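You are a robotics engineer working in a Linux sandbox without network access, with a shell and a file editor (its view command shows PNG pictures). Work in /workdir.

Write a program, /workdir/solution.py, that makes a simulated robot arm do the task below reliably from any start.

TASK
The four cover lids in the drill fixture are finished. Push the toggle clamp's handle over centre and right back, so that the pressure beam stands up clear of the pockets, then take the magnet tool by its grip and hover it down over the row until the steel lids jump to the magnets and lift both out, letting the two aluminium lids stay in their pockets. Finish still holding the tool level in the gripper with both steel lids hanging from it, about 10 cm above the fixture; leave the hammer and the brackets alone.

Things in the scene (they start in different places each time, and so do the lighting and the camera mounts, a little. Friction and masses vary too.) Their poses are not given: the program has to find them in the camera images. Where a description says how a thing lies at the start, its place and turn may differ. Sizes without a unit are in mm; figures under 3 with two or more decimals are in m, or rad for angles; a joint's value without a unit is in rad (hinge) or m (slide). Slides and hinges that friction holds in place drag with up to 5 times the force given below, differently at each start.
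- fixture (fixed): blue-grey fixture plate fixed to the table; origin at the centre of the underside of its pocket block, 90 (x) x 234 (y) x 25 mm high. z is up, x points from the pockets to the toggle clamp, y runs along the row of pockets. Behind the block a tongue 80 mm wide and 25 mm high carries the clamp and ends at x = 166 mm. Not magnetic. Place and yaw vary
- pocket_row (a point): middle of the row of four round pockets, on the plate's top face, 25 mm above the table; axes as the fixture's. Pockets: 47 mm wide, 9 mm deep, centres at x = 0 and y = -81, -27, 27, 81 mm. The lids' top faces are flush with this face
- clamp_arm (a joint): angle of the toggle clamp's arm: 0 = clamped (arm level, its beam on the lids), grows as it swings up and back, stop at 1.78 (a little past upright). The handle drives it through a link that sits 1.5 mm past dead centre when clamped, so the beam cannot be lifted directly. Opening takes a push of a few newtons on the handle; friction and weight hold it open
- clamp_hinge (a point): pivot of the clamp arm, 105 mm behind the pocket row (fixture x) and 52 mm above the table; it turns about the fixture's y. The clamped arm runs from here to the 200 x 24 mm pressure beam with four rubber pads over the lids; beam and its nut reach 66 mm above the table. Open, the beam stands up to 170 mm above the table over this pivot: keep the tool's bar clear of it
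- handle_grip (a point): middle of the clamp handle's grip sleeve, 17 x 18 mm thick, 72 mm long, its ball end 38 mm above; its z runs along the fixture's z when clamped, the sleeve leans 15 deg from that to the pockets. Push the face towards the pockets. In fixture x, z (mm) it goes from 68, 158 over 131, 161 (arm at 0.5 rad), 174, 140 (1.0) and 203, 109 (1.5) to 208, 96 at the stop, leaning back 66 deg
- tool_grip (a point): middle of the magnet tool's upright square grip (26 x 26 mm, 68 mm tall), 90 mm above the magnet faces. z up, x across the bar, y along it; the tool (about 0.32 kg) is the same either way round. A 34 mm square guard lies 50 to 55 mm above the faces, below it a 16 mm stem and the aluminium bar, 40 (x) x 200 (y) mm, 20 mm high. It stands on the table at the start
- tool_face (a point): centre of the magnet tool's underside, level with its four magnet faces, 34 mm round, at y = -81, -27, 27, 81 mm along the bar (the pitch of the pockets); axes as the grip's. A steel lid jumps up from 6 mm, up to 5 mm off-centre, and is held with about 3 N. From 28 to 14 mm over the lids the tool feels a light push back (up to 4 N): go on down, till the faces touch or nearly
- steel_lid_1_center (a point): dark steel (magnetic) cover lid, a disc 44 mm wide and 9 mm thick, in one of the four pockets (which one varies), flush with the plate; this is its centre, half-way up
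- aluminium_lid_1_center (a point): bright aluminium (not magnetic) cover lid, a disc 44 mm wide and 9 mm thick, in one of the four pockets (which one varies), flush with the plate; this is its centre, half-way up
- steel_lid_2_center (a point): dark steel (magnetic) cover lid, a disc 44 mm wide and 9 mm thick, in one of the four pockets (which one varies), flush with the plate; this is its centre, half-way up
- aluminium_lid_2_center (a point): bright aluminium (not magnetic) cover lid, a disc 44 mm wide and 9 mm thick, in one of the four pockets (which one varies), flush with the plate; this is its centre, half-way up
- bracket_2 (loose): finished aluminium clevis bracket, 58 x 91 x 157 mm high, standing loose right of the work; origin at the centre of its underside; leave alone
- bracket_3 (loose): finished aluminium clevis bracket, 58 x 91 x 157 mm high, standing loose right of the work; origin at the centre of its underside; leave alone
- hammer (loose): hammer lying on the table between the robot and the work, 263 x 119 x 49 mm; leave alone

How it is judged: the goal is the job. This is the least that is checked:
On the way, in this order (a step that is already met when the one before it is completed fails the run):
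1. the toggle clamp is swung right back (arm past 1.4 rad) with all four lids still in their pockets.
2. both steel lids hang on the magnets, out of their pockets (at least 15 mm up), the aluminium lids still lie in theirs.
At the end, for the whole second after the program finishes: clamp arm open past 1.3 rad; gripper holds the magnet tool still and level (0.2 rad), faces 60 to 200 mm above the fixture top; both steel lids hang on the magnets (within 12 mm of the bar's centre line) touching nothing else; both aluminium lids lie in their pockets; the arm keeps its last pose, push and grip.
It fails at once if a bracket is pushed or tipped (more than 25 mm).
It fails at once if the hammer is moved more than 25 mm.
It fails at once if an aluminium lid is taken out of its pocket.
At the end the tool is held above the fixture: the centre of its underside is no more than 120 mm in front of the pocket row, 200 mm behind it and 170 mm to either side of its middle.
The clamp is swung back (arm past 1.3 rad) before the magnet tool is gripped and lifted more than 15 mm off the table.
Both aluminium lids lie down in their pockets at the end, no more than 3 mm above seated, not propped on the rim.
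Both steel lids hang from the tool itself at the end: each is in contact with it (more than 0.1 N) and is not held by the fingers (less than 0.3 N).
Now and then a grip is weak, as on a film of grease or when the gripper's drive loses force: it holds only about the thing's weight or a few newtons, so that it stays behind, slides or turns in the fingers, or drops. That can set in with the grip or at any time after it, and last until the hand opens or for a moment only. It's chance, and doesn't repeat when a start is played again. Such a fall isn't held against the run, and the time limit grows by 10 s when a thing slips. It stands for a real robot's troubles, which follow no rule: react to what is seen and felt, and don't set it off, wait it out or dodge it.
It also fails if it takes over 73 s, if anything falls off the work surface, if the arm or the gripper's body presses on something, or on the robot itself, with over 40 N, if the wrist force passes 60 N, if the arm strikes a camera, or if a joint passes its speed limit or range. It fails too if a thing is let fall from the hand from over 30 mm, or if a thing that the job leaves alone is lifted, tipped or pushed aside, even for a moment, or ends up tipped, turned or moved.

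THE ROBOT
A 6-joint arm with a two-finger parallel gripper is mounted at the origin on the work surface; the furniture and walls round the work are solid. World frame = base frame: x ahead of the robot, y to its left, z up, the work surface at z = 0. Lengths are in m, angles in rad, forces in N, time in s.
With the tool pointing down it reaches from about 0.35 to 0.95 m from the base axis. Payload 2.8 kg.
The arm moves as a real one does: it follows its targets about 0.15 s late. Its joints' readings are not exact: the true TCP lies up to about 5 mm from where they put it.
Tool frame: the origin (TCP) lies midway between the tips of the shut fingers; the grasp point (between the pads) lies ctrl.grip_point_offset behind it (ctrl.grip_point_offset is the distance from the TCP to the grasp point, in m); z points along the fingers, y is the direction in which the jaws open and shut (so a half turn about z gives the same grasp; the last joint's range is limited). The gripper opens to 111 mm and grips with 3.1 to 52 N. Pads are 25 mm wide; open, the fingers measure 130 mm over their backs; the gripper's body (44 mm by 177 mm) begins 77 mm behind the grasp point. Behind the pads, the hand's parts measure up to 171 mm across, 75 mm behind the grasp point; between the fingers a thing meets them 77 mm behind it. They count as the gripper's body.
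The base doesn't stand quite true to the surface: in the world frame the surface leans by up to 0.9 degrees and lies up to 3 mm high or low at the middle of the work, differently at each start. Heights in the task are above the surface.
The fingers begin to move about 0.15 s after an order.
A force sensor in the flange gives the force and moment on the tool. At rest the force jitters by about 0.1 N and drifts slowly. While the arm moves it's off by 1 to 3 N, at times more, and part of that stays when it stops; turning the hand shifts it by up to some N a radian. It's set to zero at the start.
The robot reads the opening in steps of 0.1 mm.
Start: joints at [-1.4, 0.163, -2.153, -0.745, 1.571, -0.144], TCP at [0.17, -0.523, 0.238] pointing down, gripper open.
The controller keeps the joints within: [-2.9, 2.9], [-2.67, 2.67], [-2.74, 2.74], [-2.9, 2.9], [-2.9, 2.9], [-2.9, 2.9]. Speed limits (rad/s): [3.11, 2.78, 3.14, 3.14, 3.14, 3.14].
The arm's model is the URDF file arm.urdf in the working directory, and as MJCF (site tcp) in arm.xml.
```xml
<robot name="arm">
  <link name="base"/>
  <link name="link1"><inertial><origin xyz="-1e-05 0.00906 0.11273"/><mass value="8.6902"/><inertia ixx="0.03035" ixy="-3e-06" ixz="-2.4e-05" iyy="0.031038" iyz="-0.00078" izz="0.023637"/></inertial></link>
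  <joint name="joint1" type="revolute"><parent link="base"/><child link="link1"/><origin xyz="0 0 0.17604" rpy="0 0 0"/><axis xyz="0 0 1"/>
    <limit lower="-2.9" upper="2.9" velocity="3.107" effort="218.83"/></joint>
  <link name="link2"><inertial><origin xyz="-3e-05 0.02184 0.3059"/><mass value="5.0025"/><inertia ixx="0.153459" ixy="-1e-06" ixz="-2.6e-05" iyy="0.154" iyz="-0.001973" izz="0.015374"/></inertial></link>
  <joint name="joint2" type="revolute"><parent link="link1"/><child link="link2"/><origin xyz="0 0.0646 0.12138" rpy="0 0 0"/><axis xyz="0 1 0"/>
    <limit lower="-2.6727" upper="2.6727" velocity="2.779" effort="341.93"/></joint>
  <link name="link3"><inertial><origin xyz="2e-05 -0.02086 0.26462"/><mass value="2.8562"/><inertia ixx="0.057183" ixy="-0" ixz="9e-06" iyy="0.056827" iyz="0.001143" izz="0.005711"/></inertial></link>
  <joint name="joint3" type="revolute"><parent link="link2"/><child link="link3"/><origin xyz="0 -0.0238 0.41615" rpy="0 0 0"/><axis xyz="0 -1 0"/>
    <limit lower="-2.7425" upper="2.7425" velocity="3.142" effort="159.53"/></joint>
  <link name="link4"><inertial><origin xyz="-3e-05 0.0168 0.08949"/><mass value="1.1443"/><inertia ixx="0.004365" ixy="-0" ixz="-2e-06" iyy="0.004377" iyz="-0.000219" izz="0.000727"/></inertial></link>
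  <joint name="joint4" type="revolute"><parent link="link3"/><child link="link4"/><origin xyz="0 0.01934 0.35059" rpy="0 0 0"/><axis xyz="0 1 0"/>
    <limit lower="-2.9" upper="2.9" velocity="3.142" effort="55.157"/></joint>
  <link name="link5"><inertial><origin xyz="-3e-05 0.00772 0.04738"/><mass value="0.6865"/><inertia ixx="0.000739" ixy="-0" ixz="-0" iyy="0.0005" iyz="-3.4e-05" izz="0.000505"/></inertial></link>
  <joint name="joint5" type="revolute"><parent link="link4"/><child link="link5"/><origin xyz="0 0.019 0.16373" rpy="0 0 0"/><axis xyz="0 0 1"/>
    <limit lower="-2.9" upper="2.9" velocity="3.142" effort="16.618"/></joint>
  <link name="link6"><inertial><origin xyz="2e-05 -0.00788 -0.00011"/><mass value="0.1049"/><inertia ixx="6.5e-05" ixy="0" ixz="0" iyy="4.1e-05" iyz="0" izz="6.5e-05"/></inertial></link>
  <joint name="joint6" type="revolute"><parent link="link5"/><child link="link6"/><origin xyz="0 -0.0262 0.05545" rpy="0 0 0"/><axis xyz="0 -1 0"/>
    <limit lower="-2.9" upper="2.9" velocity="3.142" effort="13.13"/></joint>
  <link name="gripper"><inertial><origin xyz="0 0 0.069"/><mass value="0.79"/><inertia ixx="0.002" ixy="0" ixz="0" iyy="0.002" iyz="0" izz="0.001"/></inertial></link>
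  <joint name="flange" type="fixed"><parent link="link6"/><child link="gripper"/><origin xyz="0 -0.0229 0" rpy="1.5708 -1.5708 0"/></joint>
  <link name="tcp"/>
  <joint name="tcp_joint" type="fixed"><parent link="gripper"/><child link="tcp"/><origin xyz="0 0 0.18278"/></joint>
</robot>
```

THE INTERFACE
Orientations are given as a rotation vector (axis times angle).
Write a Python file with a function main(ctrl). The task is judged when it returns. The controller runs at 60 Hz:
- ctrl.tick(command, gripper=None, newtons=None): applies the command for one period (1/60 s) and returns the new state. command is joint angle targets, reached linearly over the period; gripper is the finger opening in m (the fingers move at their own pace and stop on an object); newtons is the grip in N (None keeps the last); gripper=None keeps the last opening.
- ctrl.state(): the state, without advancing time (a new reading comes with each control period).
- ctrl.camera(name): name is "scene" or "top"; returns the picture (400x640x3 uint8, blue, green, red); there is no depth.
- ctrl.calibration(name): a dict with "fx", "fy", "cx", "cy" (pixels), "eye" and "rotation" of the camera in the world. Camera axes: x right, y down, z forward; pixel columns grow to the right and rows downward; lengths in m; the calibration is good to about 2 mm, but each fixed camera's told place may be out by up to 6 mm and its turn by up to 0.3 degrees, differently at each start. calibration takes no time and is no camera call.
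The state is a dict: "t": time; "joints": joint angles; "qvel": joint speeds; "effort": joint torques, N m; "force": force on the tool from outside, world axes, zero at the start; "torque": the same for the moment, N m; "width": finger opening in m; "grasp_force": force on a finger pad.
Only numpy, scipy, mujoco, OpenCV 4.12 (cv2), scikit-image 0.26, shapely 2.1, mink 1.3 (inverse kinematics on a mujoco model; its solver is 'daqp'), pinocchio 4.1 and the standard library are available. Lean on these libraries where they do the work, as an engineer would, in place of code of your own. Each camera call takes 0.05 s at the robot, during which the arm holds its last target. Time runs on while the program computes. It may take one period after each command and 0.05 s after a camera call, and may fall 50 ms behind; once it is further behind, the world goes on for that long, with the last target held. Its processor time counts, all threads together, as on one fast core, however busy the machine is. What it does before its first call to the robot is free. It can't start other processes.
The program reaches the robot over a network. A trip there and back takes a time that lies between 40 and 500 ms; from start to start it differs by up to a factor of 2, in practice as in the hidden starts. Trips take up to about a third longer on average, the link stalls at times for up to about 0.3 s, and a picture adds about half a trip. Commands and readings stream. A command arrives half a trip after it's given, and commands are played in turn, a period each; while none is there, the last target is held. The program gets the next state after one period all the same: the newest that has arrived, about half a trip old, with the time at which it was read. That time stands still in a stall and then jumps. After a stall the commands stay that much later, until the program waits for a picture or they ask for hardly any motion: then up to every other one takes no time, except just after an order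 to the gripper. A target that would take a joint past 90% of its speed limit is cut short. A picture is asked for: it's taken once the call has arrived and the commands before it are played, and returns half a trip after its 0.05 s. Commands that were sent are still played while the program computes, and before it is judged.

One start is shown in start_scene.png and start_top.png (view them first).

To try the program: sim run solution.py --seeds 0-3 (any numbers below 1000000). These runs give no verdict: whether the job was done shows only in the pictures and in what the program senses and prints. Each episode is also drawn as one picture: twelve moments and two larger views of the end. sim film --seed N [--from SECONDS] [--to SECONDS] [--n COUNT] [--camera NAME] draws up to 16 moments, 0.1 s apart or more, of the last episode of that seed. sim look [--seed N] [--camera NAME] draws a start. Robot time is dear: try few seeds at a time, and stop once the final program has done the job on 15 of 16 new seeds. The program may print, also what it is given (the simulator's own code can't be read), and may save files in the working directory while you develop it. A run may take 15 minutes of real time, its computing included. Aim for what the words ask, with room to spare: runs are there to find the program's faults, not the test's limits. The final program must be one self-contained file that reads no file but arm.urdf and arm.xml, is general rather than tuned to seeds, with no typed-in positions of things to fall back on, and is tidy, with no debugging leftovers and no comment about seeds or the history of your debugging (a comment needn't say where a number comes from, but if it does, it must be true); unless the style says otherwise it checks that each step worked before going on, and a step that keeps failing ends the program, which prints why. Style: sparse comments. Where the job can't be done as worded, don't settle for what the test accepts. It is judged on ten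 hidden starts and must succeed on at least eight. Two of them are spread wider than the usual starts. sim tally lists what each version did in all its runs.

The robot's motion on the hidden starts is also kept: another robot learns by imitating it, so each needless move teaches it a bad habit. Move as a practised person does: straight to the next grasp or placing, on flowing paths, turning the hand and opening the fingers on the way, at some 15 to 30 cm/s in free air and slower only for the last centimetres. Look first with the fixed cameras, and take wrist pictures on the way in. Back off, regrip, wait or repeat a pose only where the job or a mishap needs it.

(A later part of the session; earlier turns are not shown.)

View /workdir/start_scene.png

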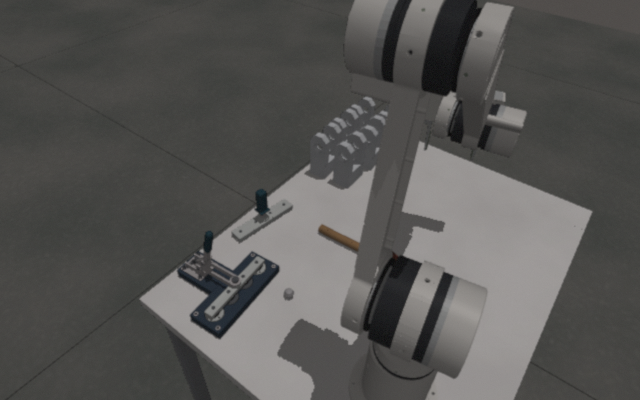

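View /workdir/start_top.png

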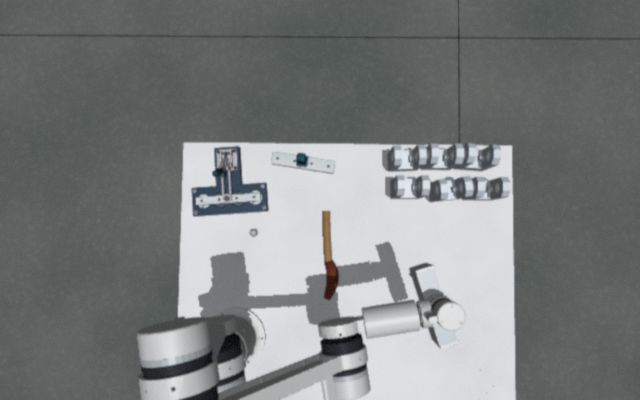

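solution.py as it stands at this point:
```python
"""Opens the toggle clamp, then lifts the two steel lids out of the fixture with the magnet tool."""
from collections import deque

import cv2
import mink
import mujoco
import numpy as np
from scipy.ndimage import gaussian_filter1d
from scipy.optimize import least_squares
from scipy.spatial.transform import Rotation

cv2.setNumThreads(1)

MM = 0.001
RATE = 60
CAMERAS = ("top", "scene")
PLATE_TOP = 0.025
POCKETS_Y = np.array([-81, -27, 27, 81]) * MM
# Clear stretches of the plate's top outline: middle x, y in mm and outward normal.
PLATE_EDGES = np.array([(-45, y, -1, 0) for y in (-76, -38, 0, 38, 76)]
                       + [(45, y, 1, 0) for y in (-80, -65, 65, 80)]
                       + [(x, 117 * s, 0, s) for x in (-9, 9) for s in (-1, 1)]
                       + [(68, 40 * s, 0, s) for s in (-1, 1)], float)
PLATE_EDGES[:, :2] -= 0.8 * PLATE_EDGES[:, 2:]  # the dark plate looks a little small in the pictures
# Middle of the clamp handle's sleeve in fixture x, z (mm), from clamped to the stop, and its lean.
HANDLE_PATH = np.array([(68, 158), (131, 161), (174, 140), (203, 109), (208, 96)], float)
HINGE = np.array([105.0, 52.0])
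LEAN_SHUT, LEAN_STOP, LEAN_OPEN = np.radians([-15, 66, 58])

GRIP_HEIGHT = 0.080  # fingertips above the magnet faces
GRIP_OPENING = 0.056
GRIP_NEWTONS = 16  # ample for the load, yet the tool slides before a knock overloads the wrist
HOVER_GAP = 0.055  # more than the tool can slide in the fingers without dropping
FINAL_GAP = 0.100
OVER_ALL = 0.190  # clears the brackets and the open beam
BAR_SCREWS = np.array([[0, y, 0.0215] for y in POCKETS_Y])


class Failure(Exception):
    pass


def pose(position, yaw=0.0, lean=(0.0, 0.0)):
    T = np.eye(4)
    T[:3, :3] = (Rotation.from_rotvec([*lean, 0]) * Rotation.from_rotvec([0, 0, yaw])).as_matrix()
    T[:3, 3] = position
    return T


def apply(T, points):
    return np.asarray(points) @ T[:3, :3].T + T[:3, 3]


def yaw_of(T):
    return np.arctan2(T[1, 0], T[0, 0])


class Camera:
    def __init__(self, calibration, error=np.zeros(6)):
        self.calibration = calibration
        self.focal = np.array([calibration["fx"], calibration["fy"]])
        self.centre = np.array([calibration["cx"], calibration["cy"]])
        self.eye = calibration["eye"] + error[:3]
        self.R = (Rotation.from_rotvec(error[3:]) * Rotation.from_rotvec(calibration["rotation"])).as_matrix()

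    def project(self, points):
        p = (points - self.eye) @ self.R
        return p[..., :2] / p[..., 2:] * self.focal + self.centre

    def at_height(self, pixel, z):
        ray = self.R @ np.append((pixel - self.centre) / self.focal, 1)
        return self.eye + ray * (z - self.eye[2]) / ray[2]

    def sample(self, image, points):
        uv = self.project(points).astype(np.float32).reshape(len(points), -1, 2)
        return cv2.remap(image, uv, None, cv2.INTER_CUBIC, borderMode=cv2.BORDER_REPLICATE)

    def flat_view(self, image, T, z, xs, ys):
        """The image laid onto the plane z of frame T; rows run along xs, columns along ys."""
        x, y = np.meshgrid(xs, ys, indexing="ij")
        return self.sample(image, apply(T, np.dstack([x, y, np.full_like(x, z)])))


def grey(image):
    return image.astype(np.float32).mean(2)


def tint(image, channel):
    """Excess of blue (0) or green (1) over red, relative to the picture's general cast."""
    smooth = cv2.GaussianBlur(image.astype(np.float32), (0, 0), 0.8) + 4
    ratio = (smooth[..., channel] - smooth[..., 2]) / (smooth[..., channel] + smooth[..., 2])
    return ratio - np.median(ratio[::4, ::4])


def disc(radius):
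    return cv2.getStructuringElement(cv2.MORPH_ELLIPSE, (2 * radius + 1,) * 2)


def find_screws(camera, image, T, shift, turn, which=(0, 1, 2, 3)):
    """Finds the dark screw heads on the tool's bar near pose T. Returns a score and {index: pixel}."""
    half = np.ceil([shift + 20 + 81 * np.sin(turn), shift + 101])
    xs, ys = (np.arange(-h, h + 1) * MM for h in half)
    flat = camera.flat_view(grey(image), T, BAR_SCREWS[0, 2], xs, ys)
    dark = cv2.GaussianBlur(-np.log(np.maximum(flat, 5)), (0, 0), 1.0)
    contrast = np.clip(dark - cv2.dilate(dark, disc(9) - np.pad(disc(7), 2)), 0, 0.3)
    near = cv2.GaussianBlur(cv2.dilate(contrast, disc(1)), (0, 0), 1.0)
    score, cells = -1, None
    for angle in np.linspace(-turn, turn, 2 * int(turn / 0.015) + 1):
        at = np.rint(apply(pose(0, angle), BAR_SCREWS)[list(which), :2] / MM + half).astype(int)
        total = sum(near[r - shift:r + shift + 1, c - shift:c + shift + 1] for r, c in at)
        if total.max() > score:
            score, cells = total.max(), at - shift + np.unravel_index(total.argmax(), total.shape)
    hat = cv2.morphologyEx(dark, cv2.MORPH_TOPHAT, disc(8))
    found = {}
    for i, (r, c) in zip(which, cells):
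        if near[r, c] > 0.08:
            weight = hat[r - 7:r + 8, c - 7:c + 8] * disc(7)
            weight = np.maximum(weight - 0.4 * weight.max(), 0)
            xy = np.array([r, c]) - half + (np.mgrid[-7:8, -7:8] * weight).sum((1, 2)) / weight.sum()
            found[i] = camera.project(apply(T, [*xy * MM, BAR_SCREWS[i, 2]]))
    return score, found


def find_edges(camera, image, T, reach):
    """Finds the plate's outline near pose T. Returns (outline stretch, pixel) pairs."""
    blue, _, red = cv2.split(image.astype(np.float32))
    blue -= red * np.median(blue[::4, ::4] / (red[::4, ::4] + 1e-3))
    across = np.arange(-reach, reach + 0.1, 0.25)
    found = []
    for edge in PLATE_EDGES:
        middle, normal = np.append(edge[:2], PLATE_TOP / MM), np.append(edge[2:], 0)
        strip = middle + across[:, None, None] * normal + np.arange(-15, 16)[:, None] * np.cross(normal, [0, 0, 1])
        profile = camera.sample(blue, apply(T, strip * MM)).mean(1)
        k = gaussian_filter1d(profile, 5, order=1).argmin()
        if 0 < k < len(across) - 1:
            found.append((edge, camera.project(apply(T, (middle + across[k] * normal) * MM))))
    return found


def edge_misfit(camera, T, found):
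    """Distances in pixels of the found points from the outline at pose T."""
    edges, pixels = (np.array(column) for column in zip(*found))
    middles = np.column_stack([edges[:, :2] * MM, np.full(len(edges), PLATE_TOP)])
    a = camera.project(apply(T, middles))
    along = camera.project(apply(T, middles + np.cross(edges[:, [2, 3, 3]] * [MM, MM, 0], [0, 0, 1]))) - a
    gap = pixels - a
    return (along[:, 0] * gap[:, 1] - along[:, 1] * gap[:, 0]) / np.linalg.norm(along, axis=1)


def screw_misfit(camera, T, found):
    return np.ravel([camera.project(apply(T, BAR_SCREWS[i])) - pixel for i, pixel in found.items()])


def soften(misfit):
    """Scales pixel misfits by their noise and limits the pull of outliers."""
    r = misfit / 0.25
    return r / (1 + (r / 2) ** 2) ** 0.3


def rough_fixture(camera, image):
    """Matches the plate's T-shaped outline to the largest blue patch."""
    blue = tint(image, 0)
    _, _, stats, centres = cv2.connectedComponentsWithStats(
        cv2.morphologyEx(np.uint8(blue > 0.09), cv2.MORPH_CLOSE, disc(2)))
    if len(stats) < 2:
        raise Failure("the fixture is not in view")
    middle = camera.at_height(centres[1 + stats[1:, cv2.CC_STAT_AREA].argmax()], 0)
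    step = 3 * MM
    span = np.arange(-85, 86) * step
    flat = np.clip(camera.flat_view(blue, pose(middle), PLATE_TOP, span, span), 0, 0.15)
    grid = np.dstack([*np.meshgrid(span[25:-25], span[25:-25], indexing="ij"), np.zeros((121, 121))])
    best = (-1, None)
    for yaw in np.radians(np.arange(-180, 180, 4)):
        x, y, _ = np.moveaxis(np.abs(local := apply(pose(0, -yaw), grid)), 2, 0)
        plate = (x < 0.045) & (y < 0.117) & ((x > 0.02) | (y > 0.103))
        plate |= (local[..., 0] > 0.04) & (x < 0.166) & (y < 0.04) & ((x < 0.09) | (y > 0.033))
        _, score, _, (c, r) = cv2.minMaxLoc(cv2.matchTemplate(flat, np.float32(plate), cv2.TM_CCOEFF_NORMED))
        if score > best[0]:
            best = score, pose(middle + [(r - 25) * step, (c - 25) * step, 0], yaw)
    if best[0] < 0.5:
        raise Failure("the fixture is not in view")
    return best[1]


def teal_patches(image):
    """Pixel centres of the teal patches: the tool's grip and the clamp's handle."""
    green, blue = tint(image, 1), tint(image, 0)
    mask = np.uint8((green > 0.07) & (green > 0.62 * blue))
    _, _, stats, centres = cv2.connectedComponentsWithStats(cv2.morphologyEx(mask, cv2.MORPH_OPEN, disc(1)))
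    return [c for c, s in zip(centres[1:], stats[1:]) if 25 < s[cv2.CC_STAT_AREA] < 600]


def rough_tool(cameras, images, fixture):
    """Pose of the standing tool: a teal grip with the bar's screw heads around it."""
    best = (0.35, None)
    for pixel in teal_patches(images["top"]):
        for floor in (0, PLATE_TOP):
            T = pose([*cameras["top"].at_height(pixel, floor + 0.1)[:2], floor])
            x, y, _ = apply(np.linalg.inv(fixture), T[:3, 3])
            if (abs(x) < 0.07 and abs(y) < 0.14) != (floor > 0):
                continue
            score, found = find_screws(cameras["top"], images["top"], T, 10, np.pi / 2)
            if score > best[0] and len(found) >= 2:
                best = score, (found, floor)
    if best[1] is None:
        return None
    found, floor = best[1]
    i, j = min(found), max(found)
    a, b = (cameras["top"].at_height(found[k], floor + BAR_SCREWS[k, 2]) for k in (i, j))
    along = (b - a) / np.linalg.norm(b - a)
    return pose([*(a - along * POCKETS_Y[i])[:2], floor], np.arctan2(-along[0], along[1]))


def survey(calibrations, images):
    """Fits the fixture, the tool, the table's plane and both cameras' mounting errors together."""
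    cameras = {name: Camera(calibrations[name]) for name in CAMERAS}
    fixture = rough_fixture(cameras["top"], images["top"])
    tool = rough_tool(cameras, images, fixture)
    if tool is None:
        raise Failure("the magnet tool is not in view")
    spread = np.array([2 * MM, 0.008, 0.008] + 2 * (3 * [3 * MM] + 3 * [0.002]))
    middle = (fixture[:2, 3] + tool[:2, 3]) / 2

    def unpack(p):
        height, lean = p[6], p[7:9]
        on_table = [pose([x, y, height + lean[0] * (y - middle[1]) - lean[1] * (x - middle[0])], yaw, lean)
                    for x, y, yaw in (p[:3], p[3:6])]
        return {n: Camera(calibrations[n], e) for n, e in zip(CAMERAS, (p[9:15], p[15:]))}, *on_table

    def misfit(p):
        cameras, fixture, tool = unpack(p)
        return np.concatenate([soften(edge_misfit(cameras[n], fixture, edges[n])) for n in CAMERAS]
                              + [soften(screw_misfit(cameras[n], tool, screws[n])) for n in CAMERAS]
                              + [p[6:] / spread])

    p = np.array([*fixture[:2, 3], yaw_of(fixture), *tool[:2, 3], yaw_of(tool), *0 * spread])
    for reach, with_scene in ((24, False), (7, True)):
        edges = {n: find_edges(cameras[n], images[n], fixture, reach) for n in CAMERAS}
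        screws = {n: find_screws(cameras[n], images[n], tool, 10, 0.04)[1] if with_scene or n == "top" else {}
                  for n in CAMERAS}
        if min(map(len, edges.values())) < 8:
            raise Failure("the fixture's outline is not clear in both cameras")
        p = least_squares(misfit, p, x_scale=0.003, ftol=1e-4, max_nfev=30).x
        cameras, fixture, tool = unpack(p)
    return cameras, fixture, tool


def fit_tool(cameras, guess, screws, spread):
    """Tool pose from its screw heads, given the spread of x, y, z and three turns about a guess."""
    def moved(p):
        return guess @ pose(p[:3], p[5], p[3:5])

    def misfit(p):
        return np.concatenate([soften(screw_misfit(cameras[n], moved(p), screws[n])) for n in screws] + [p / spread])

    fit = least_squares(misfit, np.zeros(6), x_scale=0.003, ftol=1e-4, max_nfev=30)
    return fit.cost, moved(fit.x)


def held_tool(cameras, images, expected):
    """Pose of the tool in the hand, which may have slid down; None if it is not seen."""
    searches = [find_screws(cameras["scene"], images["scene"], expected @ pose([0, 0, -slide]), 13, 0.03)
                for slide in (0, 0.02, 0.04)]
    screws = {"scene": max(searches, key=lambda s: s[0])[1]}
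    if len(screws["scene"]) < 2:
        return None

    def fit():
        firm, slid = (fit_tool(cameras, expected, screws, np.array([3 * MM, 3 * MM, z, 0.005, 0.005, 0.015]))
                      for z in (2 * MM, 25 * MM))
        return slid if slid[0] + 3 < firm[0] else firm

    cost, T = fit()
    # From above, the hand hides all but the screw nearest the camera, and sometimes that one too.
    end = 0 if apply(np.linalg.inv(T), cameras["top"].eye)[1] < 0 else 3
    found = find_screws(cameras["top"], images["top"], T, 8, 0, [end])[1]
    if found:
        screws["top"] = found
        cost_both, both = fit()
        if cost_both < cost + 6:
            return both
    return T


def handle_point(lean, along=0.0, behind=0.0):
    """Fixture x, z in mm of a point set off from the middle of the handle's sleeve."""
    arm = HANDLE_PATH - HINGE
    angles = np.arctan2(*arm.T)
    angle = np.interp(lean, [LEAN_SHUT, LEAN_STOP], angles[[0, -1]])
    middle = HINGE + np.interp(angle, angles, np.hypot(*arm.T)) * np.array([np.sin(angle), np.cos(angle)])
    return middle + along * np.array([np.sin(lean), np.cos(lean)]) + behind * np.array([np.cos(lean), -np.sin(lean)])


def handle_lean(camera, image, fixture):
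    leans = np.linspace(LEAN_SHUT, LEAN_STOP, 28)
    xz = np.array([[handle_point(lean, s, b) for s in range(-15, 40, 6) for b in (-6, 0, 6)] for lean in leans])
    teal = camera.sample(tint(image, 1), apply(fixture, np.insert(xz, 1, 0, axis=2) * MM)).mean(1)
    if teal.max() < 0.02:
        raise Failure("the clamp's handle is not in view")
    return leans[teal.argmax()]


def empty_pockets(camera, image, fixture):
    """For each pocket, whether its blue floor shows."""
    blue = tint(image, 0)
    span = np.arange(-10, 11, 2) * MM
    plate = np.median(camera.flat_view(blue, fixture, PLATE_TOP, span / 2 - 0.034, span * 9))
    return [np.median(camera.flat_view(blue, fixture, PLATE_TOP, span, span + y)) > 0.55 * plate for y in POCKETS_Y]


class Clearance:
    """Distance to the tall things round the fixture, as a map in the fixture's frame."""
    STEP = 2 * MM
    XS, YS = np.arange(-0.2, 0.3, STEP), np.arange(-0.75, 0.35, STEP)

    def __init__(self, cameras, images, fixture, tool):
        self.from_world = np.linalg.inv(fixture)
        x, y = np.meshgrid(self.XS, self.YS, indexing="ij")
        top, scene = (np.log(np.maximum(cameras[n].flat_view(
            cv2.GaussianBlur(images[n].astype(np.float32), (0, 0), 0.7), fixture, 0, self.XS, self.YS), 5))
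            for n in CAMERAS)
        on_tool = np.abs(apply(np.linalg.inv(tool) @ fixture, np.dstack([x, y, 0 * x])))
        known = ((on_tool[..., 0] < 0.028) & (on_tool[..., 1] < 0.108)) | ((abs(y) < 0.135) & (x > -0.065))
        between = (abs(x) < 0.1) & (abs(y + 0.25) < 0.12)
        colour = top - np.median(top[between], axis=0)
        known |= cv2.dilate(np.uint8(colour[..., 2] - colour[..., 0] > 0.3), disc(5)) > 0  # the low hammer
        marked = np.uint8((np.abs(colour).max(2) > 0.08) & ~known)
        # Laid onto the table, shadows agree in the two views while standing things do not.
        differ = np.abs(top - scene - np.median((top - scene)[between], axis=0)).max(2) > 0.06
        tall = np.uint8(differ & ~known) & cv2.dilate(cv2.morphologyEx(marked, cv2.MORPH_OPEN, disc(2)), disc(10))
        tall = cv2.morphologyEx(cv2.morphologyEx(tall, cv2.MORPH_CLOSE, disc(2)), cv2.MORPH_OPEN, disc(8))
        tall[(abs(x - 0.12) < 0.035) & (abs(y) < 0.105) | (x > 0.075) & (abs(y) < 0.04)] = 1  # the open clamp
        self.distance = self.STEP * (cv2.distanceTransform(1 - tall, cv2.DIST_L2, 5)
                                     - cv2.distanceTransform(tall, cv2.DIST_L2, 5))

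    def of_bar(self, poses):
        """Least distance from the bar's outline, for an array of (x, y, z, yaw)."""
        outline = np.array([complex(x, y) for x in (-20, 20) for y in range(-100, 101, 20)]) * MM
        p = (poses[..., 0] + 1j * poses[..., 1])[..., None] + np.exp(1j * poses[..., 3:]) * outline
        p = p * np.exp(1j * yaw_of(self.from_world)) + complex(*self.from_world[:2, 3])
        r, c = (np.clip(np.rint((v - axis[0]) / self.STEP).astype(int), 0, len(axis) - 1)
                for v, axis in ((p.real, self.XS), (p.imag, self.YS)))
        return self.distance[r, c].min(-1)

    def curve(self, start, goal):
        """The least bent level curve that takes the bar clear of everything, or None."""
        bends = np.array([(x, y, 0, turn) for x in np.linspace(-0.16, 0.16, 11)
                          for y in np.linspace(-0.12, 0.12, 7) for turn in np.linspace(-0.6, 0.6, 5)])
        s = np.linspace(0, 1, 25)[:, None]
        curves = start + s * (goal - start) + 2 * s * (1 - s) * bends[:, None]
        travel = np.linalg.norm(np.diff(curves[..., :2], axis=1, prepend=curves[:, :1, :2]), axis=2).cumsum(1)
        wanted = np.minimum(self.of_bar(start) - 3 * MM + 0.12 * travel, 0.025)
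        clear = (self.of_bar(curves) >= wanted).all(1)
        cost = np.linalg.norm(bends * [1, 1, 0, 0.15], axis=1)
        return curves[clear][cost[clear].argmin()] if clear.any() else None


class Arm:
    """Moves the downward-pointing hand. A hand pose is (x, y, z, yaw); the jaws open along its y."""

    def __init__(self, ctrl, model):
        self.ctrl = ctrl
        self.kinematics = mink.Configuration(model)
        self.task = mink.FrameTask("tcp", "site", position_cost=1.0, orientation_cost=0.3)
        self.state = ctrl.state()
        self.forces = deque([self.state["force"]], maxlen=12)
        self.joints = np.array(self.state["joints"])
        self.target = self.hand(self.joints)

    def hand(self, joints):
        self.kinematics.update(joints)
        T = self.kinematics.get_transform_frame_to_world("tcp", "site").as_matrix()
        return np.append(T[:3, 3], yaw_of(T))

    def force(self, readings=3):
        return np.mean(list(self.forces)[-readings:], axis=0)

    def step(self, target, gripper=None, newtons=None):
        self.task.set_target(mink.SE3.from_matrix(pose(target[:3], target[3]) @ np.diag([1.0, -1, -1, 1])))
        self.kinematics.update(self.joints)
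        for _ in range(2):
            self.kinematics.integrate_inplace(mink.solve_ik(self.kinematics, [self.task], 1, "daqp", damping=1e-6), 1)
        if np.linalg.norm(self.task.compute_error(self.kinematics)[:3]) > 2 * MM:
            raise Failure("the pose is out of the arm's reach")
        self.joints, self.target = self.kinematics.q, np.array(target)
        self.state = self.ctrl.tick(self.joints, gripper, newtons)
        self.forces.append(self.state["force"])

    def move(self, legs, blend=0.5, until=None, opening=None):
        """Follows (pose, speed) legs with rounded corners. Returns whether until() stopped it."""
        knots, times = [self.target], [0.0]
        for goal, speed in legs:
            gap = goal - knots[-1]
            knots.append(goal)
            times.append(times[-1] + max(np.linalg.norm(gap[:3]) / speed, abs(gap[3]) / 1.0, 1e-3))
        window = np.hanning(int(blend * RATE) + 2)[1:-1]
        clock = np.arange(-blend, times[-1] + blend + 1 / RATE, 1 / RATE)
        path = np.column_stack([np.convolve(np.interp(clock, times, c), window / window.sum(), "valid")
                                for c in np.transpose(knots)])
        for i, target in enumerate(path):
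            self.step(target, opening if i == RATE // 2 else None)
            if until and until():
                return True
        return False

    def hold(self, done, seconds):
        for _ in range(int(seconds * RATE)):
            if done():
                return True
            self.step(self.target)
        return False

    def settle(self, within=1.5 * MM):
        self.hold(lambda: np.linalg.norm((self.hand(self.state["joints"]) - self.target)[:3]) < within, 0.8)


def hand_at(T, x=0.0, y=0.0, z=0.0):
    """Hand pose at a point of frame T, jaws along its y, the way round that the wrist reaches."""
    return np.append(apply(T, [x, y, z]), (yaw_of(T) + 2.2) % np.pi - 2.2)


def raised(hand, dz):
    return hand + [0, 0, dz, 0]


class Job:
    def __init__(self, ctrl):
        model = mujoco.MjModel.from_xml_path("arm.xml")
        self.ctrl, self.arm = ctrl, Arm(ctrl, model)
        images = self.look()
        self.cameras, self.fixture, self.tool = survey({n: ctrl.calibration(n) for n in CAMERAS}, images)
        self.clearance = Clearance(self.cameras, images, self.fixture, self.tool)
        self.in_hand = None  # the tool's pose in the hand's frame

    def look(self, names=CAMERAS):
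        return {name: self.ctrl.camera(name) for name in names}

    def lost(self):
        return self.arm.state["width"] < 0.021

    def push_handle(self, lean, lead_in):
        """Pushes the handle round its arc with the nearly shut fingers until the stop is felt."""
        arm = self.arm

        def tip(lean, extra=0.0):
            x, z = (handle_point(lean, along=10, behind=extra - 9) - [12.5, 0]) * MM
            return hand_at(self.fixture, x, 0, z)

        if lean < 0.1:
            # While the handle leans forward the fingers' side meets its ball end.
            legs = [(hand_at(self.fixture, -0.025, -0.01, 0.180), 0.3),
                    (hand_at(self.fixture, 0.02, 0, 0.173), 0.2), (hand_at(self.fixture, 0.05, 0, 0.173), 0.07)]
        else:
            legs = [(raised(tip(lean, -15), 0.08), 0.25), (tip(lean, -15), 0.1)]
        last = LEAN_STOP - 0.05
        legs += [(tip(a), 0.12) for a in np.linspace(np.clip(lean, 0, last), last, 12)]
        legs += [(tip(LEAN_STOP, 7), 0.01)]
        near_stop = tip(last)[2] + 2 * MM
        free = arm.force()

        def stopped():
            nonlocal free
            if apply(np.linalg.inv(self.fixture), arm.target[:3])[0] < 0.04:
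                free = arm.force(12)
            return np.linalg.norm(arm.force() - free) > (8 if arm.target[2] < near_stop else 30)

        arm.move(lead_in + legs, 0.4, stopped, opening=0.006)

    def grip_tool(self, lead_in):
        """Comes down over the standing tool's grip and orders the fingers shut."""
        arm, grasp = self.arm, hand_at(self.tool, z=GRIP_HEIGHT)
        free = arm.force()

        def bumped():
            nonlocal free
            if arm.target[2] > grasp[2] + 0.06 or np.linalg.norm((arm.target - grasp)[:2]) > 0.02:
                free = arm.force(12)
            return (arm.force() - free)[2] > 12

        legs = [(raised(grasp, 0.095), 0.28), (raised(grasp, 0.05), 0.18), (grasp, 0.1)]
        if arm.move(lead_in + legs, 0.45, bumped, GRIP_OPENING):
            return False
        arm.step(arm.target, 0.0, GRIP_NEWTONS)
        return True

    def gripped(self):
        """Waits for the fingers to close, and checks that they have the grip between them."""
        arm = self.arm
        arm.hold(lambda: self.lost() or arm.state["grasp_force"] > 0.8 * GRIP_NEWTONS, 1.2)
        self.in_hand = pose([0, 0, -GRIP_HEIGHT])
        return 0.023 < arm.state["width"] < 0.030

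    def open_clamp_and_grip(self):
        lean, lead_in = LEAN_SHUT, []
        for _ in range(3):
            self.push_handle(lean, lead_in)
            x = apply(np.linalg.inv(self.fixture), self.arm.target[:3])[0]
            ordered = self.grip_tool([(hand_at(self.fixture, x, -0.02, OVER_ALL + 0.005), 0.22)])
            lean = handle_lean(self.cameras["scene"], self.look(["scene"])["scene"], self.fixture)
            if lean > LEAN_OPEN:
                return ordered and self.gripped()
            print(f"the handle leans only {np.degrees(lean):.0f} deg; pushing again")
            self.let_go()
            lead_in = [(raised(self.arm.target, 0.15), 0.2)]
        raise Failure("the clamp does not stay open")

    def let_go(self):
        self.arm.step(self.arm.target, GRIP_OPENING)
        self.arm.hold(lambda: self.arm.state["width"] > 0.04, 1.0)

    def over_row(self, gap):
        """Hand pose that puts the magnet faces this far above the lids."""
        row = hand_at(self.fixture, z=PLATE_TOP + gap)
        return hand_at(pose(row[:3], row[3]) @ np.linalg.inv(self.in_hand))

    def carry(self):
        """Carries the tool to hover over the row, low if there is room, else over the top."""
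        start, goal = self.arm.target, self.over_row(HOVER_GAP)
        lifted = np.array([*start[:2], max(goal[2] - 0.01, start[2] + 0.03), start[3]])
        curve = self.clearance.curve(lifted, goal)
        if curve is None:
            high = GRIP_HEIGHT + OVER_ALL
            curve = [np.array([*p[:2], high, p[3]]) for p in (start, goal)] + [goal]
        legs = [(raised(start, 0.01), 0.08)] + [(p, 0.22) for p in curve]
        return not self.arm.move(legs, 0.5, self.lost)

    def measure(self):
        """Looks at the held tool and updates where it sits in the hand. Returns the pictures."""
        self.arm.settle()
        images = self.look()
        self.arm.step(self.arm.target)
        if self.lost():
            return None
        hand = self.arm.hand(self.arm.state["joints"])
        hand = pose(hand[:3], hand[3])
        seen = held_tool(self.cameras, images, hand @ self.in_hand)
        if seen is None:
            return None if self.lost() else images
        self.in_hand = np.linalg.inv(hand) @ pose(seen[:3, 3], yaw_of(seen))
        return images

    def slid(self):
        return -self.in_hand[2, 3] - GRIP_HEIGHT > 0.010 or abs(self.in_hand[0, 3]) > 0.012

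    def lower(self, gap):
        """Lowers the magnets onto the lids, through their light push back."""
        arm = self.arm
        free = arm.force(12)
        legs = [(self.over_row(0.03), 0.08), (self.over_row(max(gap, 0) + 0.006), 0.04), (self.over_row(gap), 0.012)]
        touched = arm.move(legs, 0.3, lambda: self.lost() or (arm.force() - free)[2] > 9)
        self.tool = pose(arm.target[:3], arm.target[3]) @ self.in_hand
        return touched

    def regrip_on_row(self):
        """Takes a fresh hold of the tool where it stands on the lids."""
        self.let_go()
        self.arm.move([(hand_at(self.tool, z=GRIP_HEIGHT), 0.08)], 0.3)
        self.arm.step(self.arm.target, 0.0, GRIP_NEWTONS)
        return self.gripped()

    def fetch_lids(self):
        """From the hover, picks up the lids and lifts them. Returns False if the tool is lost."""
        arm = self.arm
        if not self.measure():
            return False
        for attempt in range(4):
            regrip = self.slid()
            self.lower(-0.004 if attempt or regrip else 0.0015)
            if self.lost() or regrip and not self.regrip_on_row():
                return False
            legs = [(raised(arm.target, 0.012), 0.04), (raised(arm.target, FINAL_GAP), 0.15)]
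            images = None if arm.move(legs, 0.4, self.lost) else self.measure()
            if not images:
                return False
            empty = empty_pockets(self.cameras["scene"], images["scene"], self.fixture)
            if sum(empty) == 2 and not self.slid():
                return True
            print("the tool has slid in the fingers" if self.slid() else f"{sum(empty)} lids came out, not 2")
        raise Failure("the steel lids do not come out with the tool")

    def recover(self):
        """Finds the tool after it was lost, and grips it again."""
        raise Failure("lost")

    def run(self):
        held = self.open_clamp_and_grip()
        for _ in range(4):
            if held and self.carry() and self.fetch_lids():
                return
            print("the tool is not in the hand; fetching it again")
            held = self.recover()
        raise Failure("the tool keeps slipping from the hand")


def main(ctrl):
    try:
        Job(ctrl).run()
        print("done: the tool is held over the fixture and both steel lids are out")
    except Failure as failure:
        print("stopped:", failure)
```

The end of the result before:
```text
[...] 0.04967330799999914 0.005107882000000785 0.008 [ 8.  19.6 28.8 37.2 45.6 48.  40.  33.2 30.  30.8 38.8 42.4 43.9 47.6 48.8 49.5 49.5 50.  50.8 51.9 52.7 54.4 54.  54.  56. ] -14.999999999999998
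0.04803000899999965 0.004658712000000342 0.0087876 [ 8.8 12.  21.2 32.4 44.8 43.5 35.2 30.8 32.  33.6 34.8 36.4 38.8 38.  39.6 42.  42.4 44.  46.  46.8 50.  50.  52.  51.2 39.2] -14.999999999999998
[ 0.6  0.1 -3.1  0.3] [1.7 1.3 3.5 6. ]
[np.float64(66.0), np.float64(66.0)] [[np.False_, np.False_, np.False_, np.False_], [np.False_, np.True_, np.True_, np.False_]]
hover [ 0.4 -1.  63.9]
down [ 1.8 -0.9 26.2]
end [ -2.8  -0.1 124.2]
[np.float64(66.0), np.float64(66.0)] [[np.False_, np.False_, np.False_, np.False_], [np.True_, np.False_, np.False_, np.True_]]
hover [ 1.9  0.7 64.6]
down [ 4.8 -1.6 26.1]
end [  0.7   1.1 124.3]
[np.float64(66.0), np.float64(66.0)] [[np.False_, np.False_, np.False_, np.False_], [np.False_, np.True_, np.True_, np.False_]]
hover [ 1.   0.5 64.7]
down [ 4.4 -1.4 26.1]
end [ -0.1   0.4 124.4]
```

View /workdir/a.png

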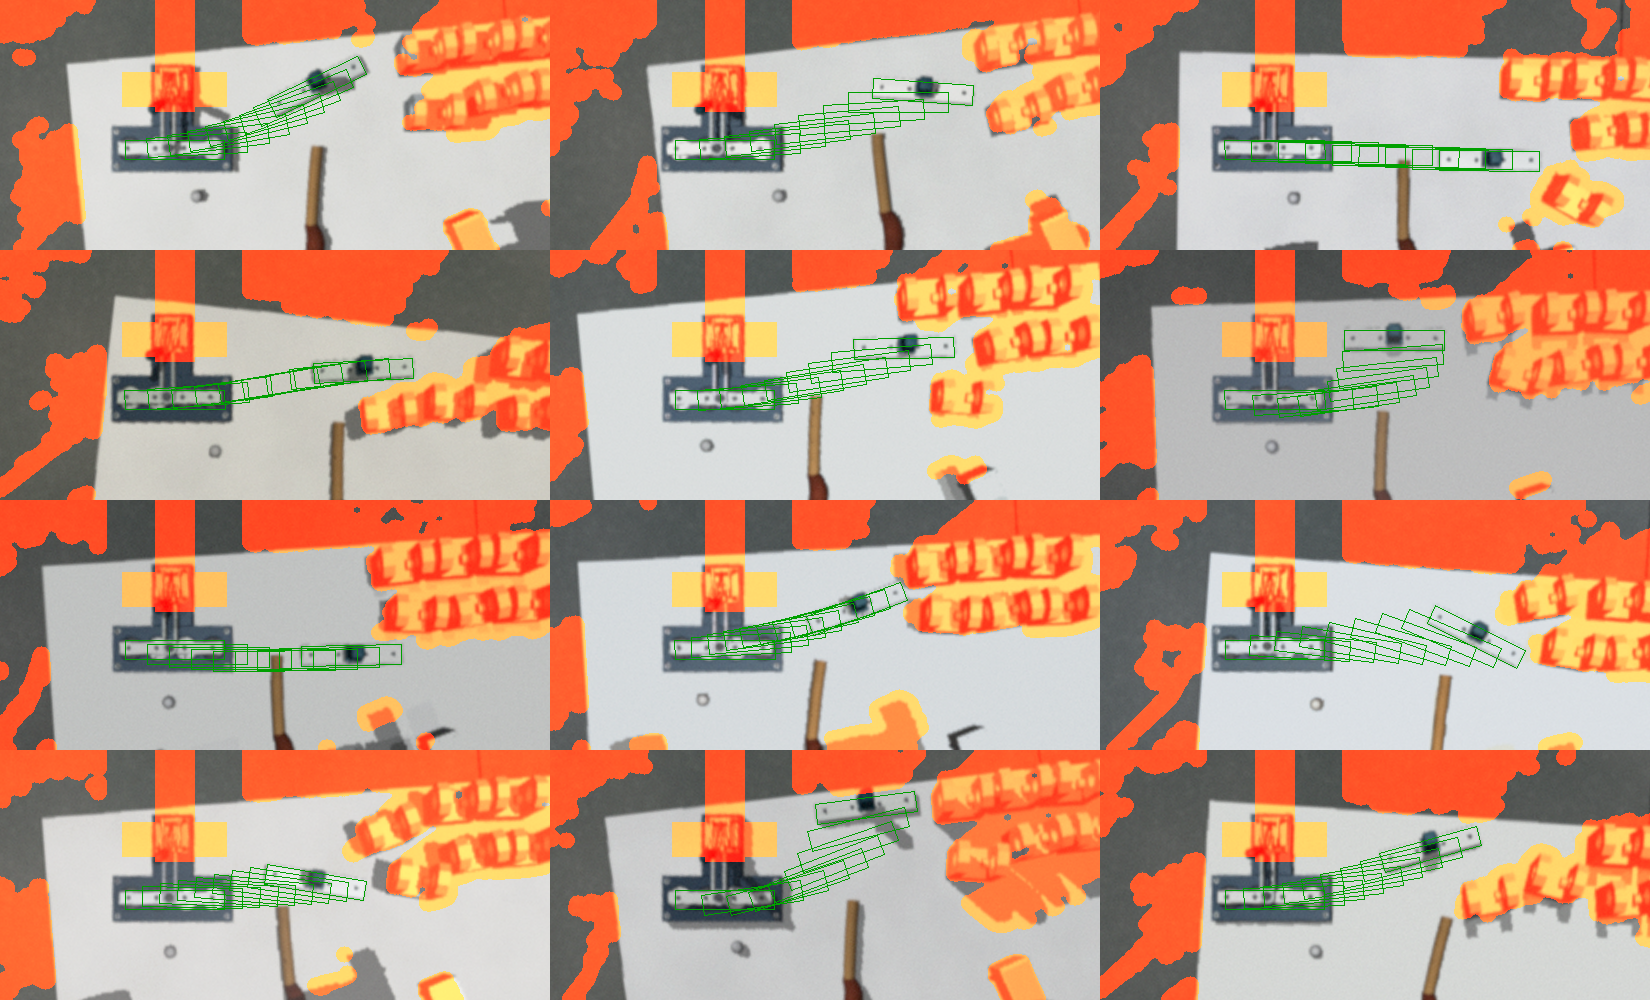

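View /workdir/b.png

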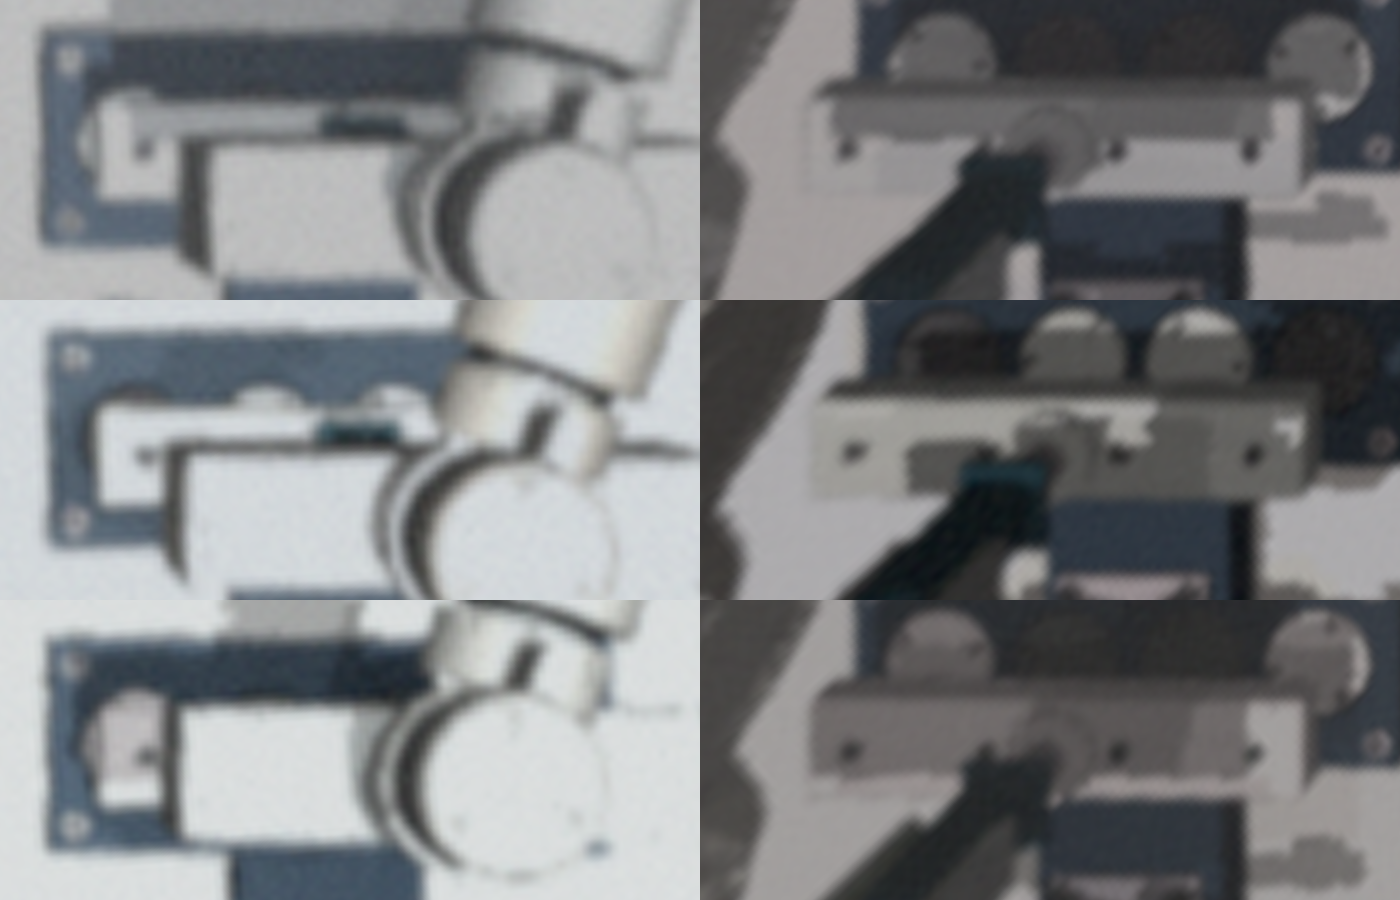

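```bash
cd /workdir; python - <<'E'
s=open('solution.py').read()
s=s.replace('''    def at_height(self, pixel, z):
        ray = self.R @ np.append((pixel - self.centre) / self.focal, 1)
''','''    def ray(self, pixel):
        return self.R @ np.append((pixel - self.centre) / self.focal, 1)

    def at_height(self, pixel, z):
        ray = self.ray(pixel)
''')
a=s.index('def rough_tool'); b=s.index('def survey')
s=s[:a]+'''def rough_tool(camera, image, faces):
    """Pose of the upright tool from the bar's screw heads, trying each given place of its faces."""
    searches = [(*find_screws(camera, image, pose(p), 14, np.pi / 2), p[2]) for p in faces]
    score, found, floor = max(searches, key=lambda s: s[0], default=(0, {}, 0))
    if score < 0.35 or len(found) < 2:
        return None
    i, j = min(found), max(found)
    a, b = (camera.at_height(found[k], floor + BAR_SCREWS[k, 2]) for k in (i, j))
    along = (b - a) / np.linalg.norm(b - a)
    return pose([*(a - along * POCKETS_Y[i])[:2], floor], np.arctan2(-along[0], along[1]))


'''+s[b:]
s=s.replace('''    tool = rough_tool(cameras, images, fixture)
''','''    faces = [cameras["top"].at_height(pixel, 0.1) * [1, 1, 0] for pixel in teal_patches(images["top"])]
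    tool = rough_tool(cameras["top"], images["top"], [p for p in faces if not over_clamp(fixture, p)])
''')
s=s.replace('''def rough_tool(''','''def over_clamp(fixture, point):
    x, y, _ = apply(np.linalg.inv(fixture), point)
    return 0.04 < x < 0.26 and abs(y) < 0.05


def rough_tool(''')
s=s.replace('''def handle_point(''','''def standing_tool(cameras, images, guess):
    """Pose of the tool if it is seen standing close to the guess, else None."""
    searches = {n: find_screws(cameras[n], images[n], guess, 14, 0.12) for n in CAMERAS}
    screws = {n: found for n, (score, found) in searches.items() if score > 0.35 and len(found) >= 2}
    if not screws:
        return None
    cost, T = fit_tool(cameras, guess, screws, np.array([0.01, 0.01, 0.003, 0.04, 0.01, 0.1]))
    grip = apply(T, [[0, 0, z] for z in (0.06, 0.07, 0.08, 0.09)])
    seen = max(cameras[n].sample(tint(images[n], 1), grip).mean() for n in CAMERAS) > 0.05
    return T if seen and cost < 15 else None


def fallen_tool(cameras, images, fixture):
    """Pose of the tool anywhere in view, else None."""
    top, scene = (cameras[n] for n in CAMERAS)
    grips = []
    for a, b in product(*(teal_patches(images[n]) for n in CAMERAS)):
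        rays = np.column_stack([top.ray(a), -scene.ray(b)])
        depths, miss = np.linalg.lstsq(rays, scene.eye - top.eye, rcond=None)[:2]
        grip = top.eye + depths[0] * rays[:, 0]
        if miss[0] < 0.012 ** 2 and 0.06 < grip[2] < 0.15 and not over_clamp(fixture, grip):
            grips.append(grip)
    guess = rough_tool(top, images["top"], [grip - [0, 0, 0.090] for grip in grips])
    return None if guess is None else standing_tool(cameras, images, guess)


def handle_point(''')
s=s.replace("from collections import deque\n","from collections import deque\nfrom itertools import product\n")
s=s.replace('''        raise Failure("lost")
''','''        arm = self.arm
        self.let_go()
        lead_in = [(np.array([*arm.target[:2], max(arm.target[2], 0.18), arm.target[3]]), 0.2)]
        tool = standing_tool(self.cameras, self.look(), self.tool)
        if tool is None:
            bearing = np.arctan2(arm.target[1], arm.target[0]) - 0.9
            aside = np.array([0.42 * np.cos(bearing), 0.42 * np.sin(bearing), 0.24, arm.target[3] - 0.5])
            arm.move([(raised(lead_in[0][0], 0.03), 0.2), (aside, 0.3)])
            arm.settle(5 * MM)
            tool, lead_in = fallen_tool(self.cameras, self.look(), self.fixture), []
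        if tool is None:
            raise Failure("the dropped tool is not seen standing upright")
        self.tool = tool
        return self.grip_tool(lead_in) and self.gripped()
''')
open('solution.py','w').write(s)
E
cat > wrap.py <<'E'

import pickle,time
np.set_printoptions(precision=1,suppress=True,linewidth=200)
_main=main
FAULT=None
def main(ctrl):
    log=[];pics=[];ev=[];J={}
    class C:
        grip_point_offset=ctrl.grip_point_offset
        state=staticmethod(ctrl.state); calibration=staticmethod(ctrl.calibration)
        g=None; n=0
        def camera(s,n):
            im=ctrl.camera(n); pics.append((len(log),n,im)); return im
        def tick(s,q,g=None,n=None):
            if g is not None: s.g=g
            if FAULT: g,n=FAULT(s,J['j'],ev,len(log),g,n)
            r=ctrl.tick(q,g,n); log.append([r['t'],*J['j'].arm.target,*r['joints'],*r['force'],*r['torque'],r['width'],r['grasp_force']]); return r
    def hook(name):
        f=getattr(Job,name)
        def g(self,*a):
            J['j']=self; i=len(log); ev.append((name,i)); r=f(self,*a)
            if name=='measure': print('  measure t=%.1f'%log[-1][0],self.in_hand[:3,3]*1e3,'yaw %.1f'%np.degrees(yaw_of(self.in_hand)),'F',self.arm.force(12),'w %.1f g %.1f'%(log[-1][-2]*1e3,log[-1][-1]))
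            if name=='push_handle': print('  push end',apply(np.linalg.inv(self.fixture),self.arm.target[:3])*1e3,'F',self.fixture[:3,3]*1e3,'T',self.tool[:3,3]*1e3,np.degrees([yaw_of(self.fixture),yaw_of(self.tool)]))
            if name=='lower':
                L=np.array(log[i:]); z0=self.over_row(0)[2]; z=np.array([self.arm.hand(q)[2] for q in L[:,5:11]])-z0; fz=L[:,13]-L[:8,13].mean()
                k=np.flatnonzero(np.convolve(fz,np.ones(3)/3,'same')>2.5)
                print('  lower touched',r,'pushback gap',z[k[[0,-1]]]*1e3 if len(k) else None,'peak %.1f'%fz.max())
            if name in('recover','regrip_on_row'): print('  ',name,r,self.tool[:3,3]*1e3)
            return r
        setattr(Job,name,g)
    for n in('push_handle','grip_tool','carry','measure','lower','recover','regrip_on_row'): hook(n)
    try: _main(C())
    finally:
        f='data/r_%d.pkl'%time.time_ns(); print(' ',f)
        pickle.dump(dict(log=np.array(log),pics=pics,ev=ev,cal={n:ctrl.calibration(n) for n in CAMERAS}),open(f,'wb'))
E
cat solution.py wrap.py > run.py; sim run run.py --seeds 7-14
```

```text
seed 7: ran (31.39 s, 0.23 s of it while the program computed)
  peaks (forces smoothed over 0.04 s; joint_speed as a share of its limit): {'wrist_N': 30.03, 'joint_speed': 0.25}
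  printed:
      push end [203.5  -0.  102.5] F [427.6 -64.7   2.1] T [ 392.8 -416.4   -1.5] [-3.8 -3. ]
      measure t=12.9 [ -0.1   1.2 -80.5] yaw -0.4 F [-4.3  1.9 -3.4] w 26.0 g 15.9
      lower touched False pushback gap [28.3 15.1] peak 5.2
      measure t=16.6 [ -0.9   1.  -80.9] yaw -0.3 F [-4.2  2.3 -4.6] w 26.0 g 16.0
    0 lids came out, not 2
      lower touched True pushback gap [10.9  9.5] peak 26.5
      measure t=20.6 [  0.1   0.1 -81.1] yaw -0.4 F [-3.9  2.6 -4.7] w 26.0 g 15.9
    0 lids came out, not 2
      lower touched True pushback gap [-0.9 -1.1] peak 13.9
      measure t=25.3 [  0.8  -0.6 -81. ] yaw -0.3 F [-3.9  2.  -4.7] w 26.0 g 16.0
    0 lids came out, not 2
      lower touched True pushback gap [ 0.1 -1. ] peak 10.3
      measure t=30.0 [  1.3  -0.5 -80.9] yaw -0.4 F [-4.2  2.  -4.9] w 26.0 g 16.0
    0 lids came out, not 2
    stopped: the steel lids do not come out with the tool
      data/r_1799226488327762787.pkl
seed 8: ran (1.67 s, 0.11 s of it while the program computed)
  peaks (forces smoothed over 0.04 s; joint_speed as a share of its limit): {'wrist_N': 0.01, 'joint_speed': 0.0}
  printed:
    stopped: the fixture is not in view
      data/r_1799226435943868989.pkl
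seed 9: ran (18.18 s, 0.3 s of it while the program computed)
  peaks (forces smoothed over 0.04 s; joint_speed as a share of its limit): {'wrist_N': 6.79, 'joint_speed': 0.27}
  printed:
      push end [203.8   0.  101.9] F [424.5  47.   -1.3] T [ 545.  -257.5    0.1] [ 3.7 19.4]
      measure t=13.0 [ -1.2   3.4 -80.8] yaw 0.1 F [-2.1  4.8 -4.4] w 26.0 g 16.0
      lower touched False pushback gap [28.3 13.5] peak 7.0
      measure t=16.8 [ -1.4   3.4 -80.4] yaw 0.0 F [-2.3  5.2 -5.8] w 26.0 g 16.0
    done: the tool is held over the fixture and both steel lids are out
      data/r_1799226465749429288.pkl
seed 10: ran (17.62 s, 0.28 s of it while the program computed)
  peaks (forces smoothed over 0.04 s; joint_speed as a share of its limit): {'wrist_N': 14.3, 'joint_speed': 0.25}
  printed:
      push end [203.8  -0.  101.9] F [429.1 -60.3   0.7] T [ 439.3 -343.3   -0.3] [ -5.  -14.5]
      measure t=12.5 [  0.4   2.6 -83. ] yaw 0.0 F [ 1.4 -3.4 -4.9] w 26.0 g 16.0
      lower touched False pushback gap [29.5 15.2] peak 7.3
      measure t=16.2 [  0.2   2.9 -82.7] yaw -0.1 F [ 1.3 -3.3 -6.4] w 26.0 g 16.0
    done: the tool is held over the fixture and both steel lids are out
      data/r_1799226463776369947.pkl
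seed 11: ran (17.72 s, 0.28 s of it while the program computed)
  peaks (forces smoothed over 0.04 s; joint_speed as a share of its limit): {'wrist_N': 7.51, 'joint_speed': 0.32}
  printed:
      push end [203.8  -0.  101.9] F [414.  -29.5  -1.3] T [ 564.4 -330.5    0.4] [-6.4  1.2]
      measure t=12.6 [ -1.1   0.4 -79.1] yaw 0.5 F [ 3.2  0.9 -3.2] w 25.9 g 16.0
      lower touched False pushback gap [30.4 13.5] peak 7.1
      measure t=16.4 [ -1.8   1.  -78.7] yaw 0.6 F [ 3.3  1.  -4.8] w 25.9 g 16.0
    done: the tool is held over the fixture and both steel lids are out
      data/r_1799226469401316430.pkl
seed 12: ran (15.14 s, 0.34 s of it while the program computed)
  peaks (forces smoothed over 0.04 s; joint_speed as a share of its limit): {'wrist_N': 24.53, 'joint_speed': 0.27}
  printed:
      push end [203.5   0.  102.6] F [424.5 -91.1  -1.6] T [ 403.2 -406.6    1.9] [-4.6 20.5]
    the tool is not in the hand; fetching it again
    stopped: the dropped tool is not seen standing upright
      data/r_1799226507117440907.pkl
seed 13: ran (18.37 s, 0.23 s of it while the program computed)
  peaks (forces smoothed over 0.04 s; joint_speed as a share of its limit): {'wrist_N': 12.2, 'joint_speed': 0.26}
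  printed:
      push end [203.8   0.  101.9] F [424.2  -9.2   0.9] T [ 493.4 -383.8    0.3] [-3.4 24. ]
      measure t=13.2 [  0.4   1.8 -80.9] yaw -0.3 F [ 2.4 -4.5 -4.4] w 26.0 g 15.9
      lower touched False pushback gap [29.1 15.3] peak 5.9
      measure t=17.0 [  0.8   1.2 -80.9] yaw -0.1 F [ 2.5 -4.2 -5.8] w 26.0 g 16.0
    done: the tool is held over the fixture and both steel lids are out
      data/r_1799226501566094046.pkl
seed 14: ran (19.06 s, 0.32 s of it while the program computed)
  peaks (forces smoothed over 0.04 s; joint_speed as a share of its limit): {'wrist_N': 20.05, 'joint_speed': 0.27}
  printed:
      push end [203.7  -0.  102.2] F [423.5  38.3  -1.1] T [ 438.6 -361.4   -0.3] [  5.  -30.8]
      measure t=13.8 [  1.1   6.2 -79.6] yaw 0.2 F [ 0.9  0.2 -5. ] w 26.0 g 16.0
      lower touched False pushback gap [33.8 11.4] peak 9.8
      measure t=17.7 [  0.1   6.5 -78.6] yaw 0.4 F [ 0.9  0.4 -6.7] w 26.0 g 16.0
    done: the tool is held over the fixture and both steel lids are out
      data/r_1799226504778650474.pkl
seed 7 drawn, picture: /workdir/pics/film_25_7.png
seed 9 drawn, picture: /workdir/pics/film_25_9.png
seed 10 drawn, picture: /workdir/pics/film_25_10.png
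seed 11 drawn, picture: /workdir/pics/film_25_11.png
seed 12 drawn, picture: /workdir/pics/film_25_12.png
seed 13 drawn, picture: /workdir/pics/film_25_13.png
seed 14 drawn, picture: /workdir/pics/film_25_14.png
8 run
```

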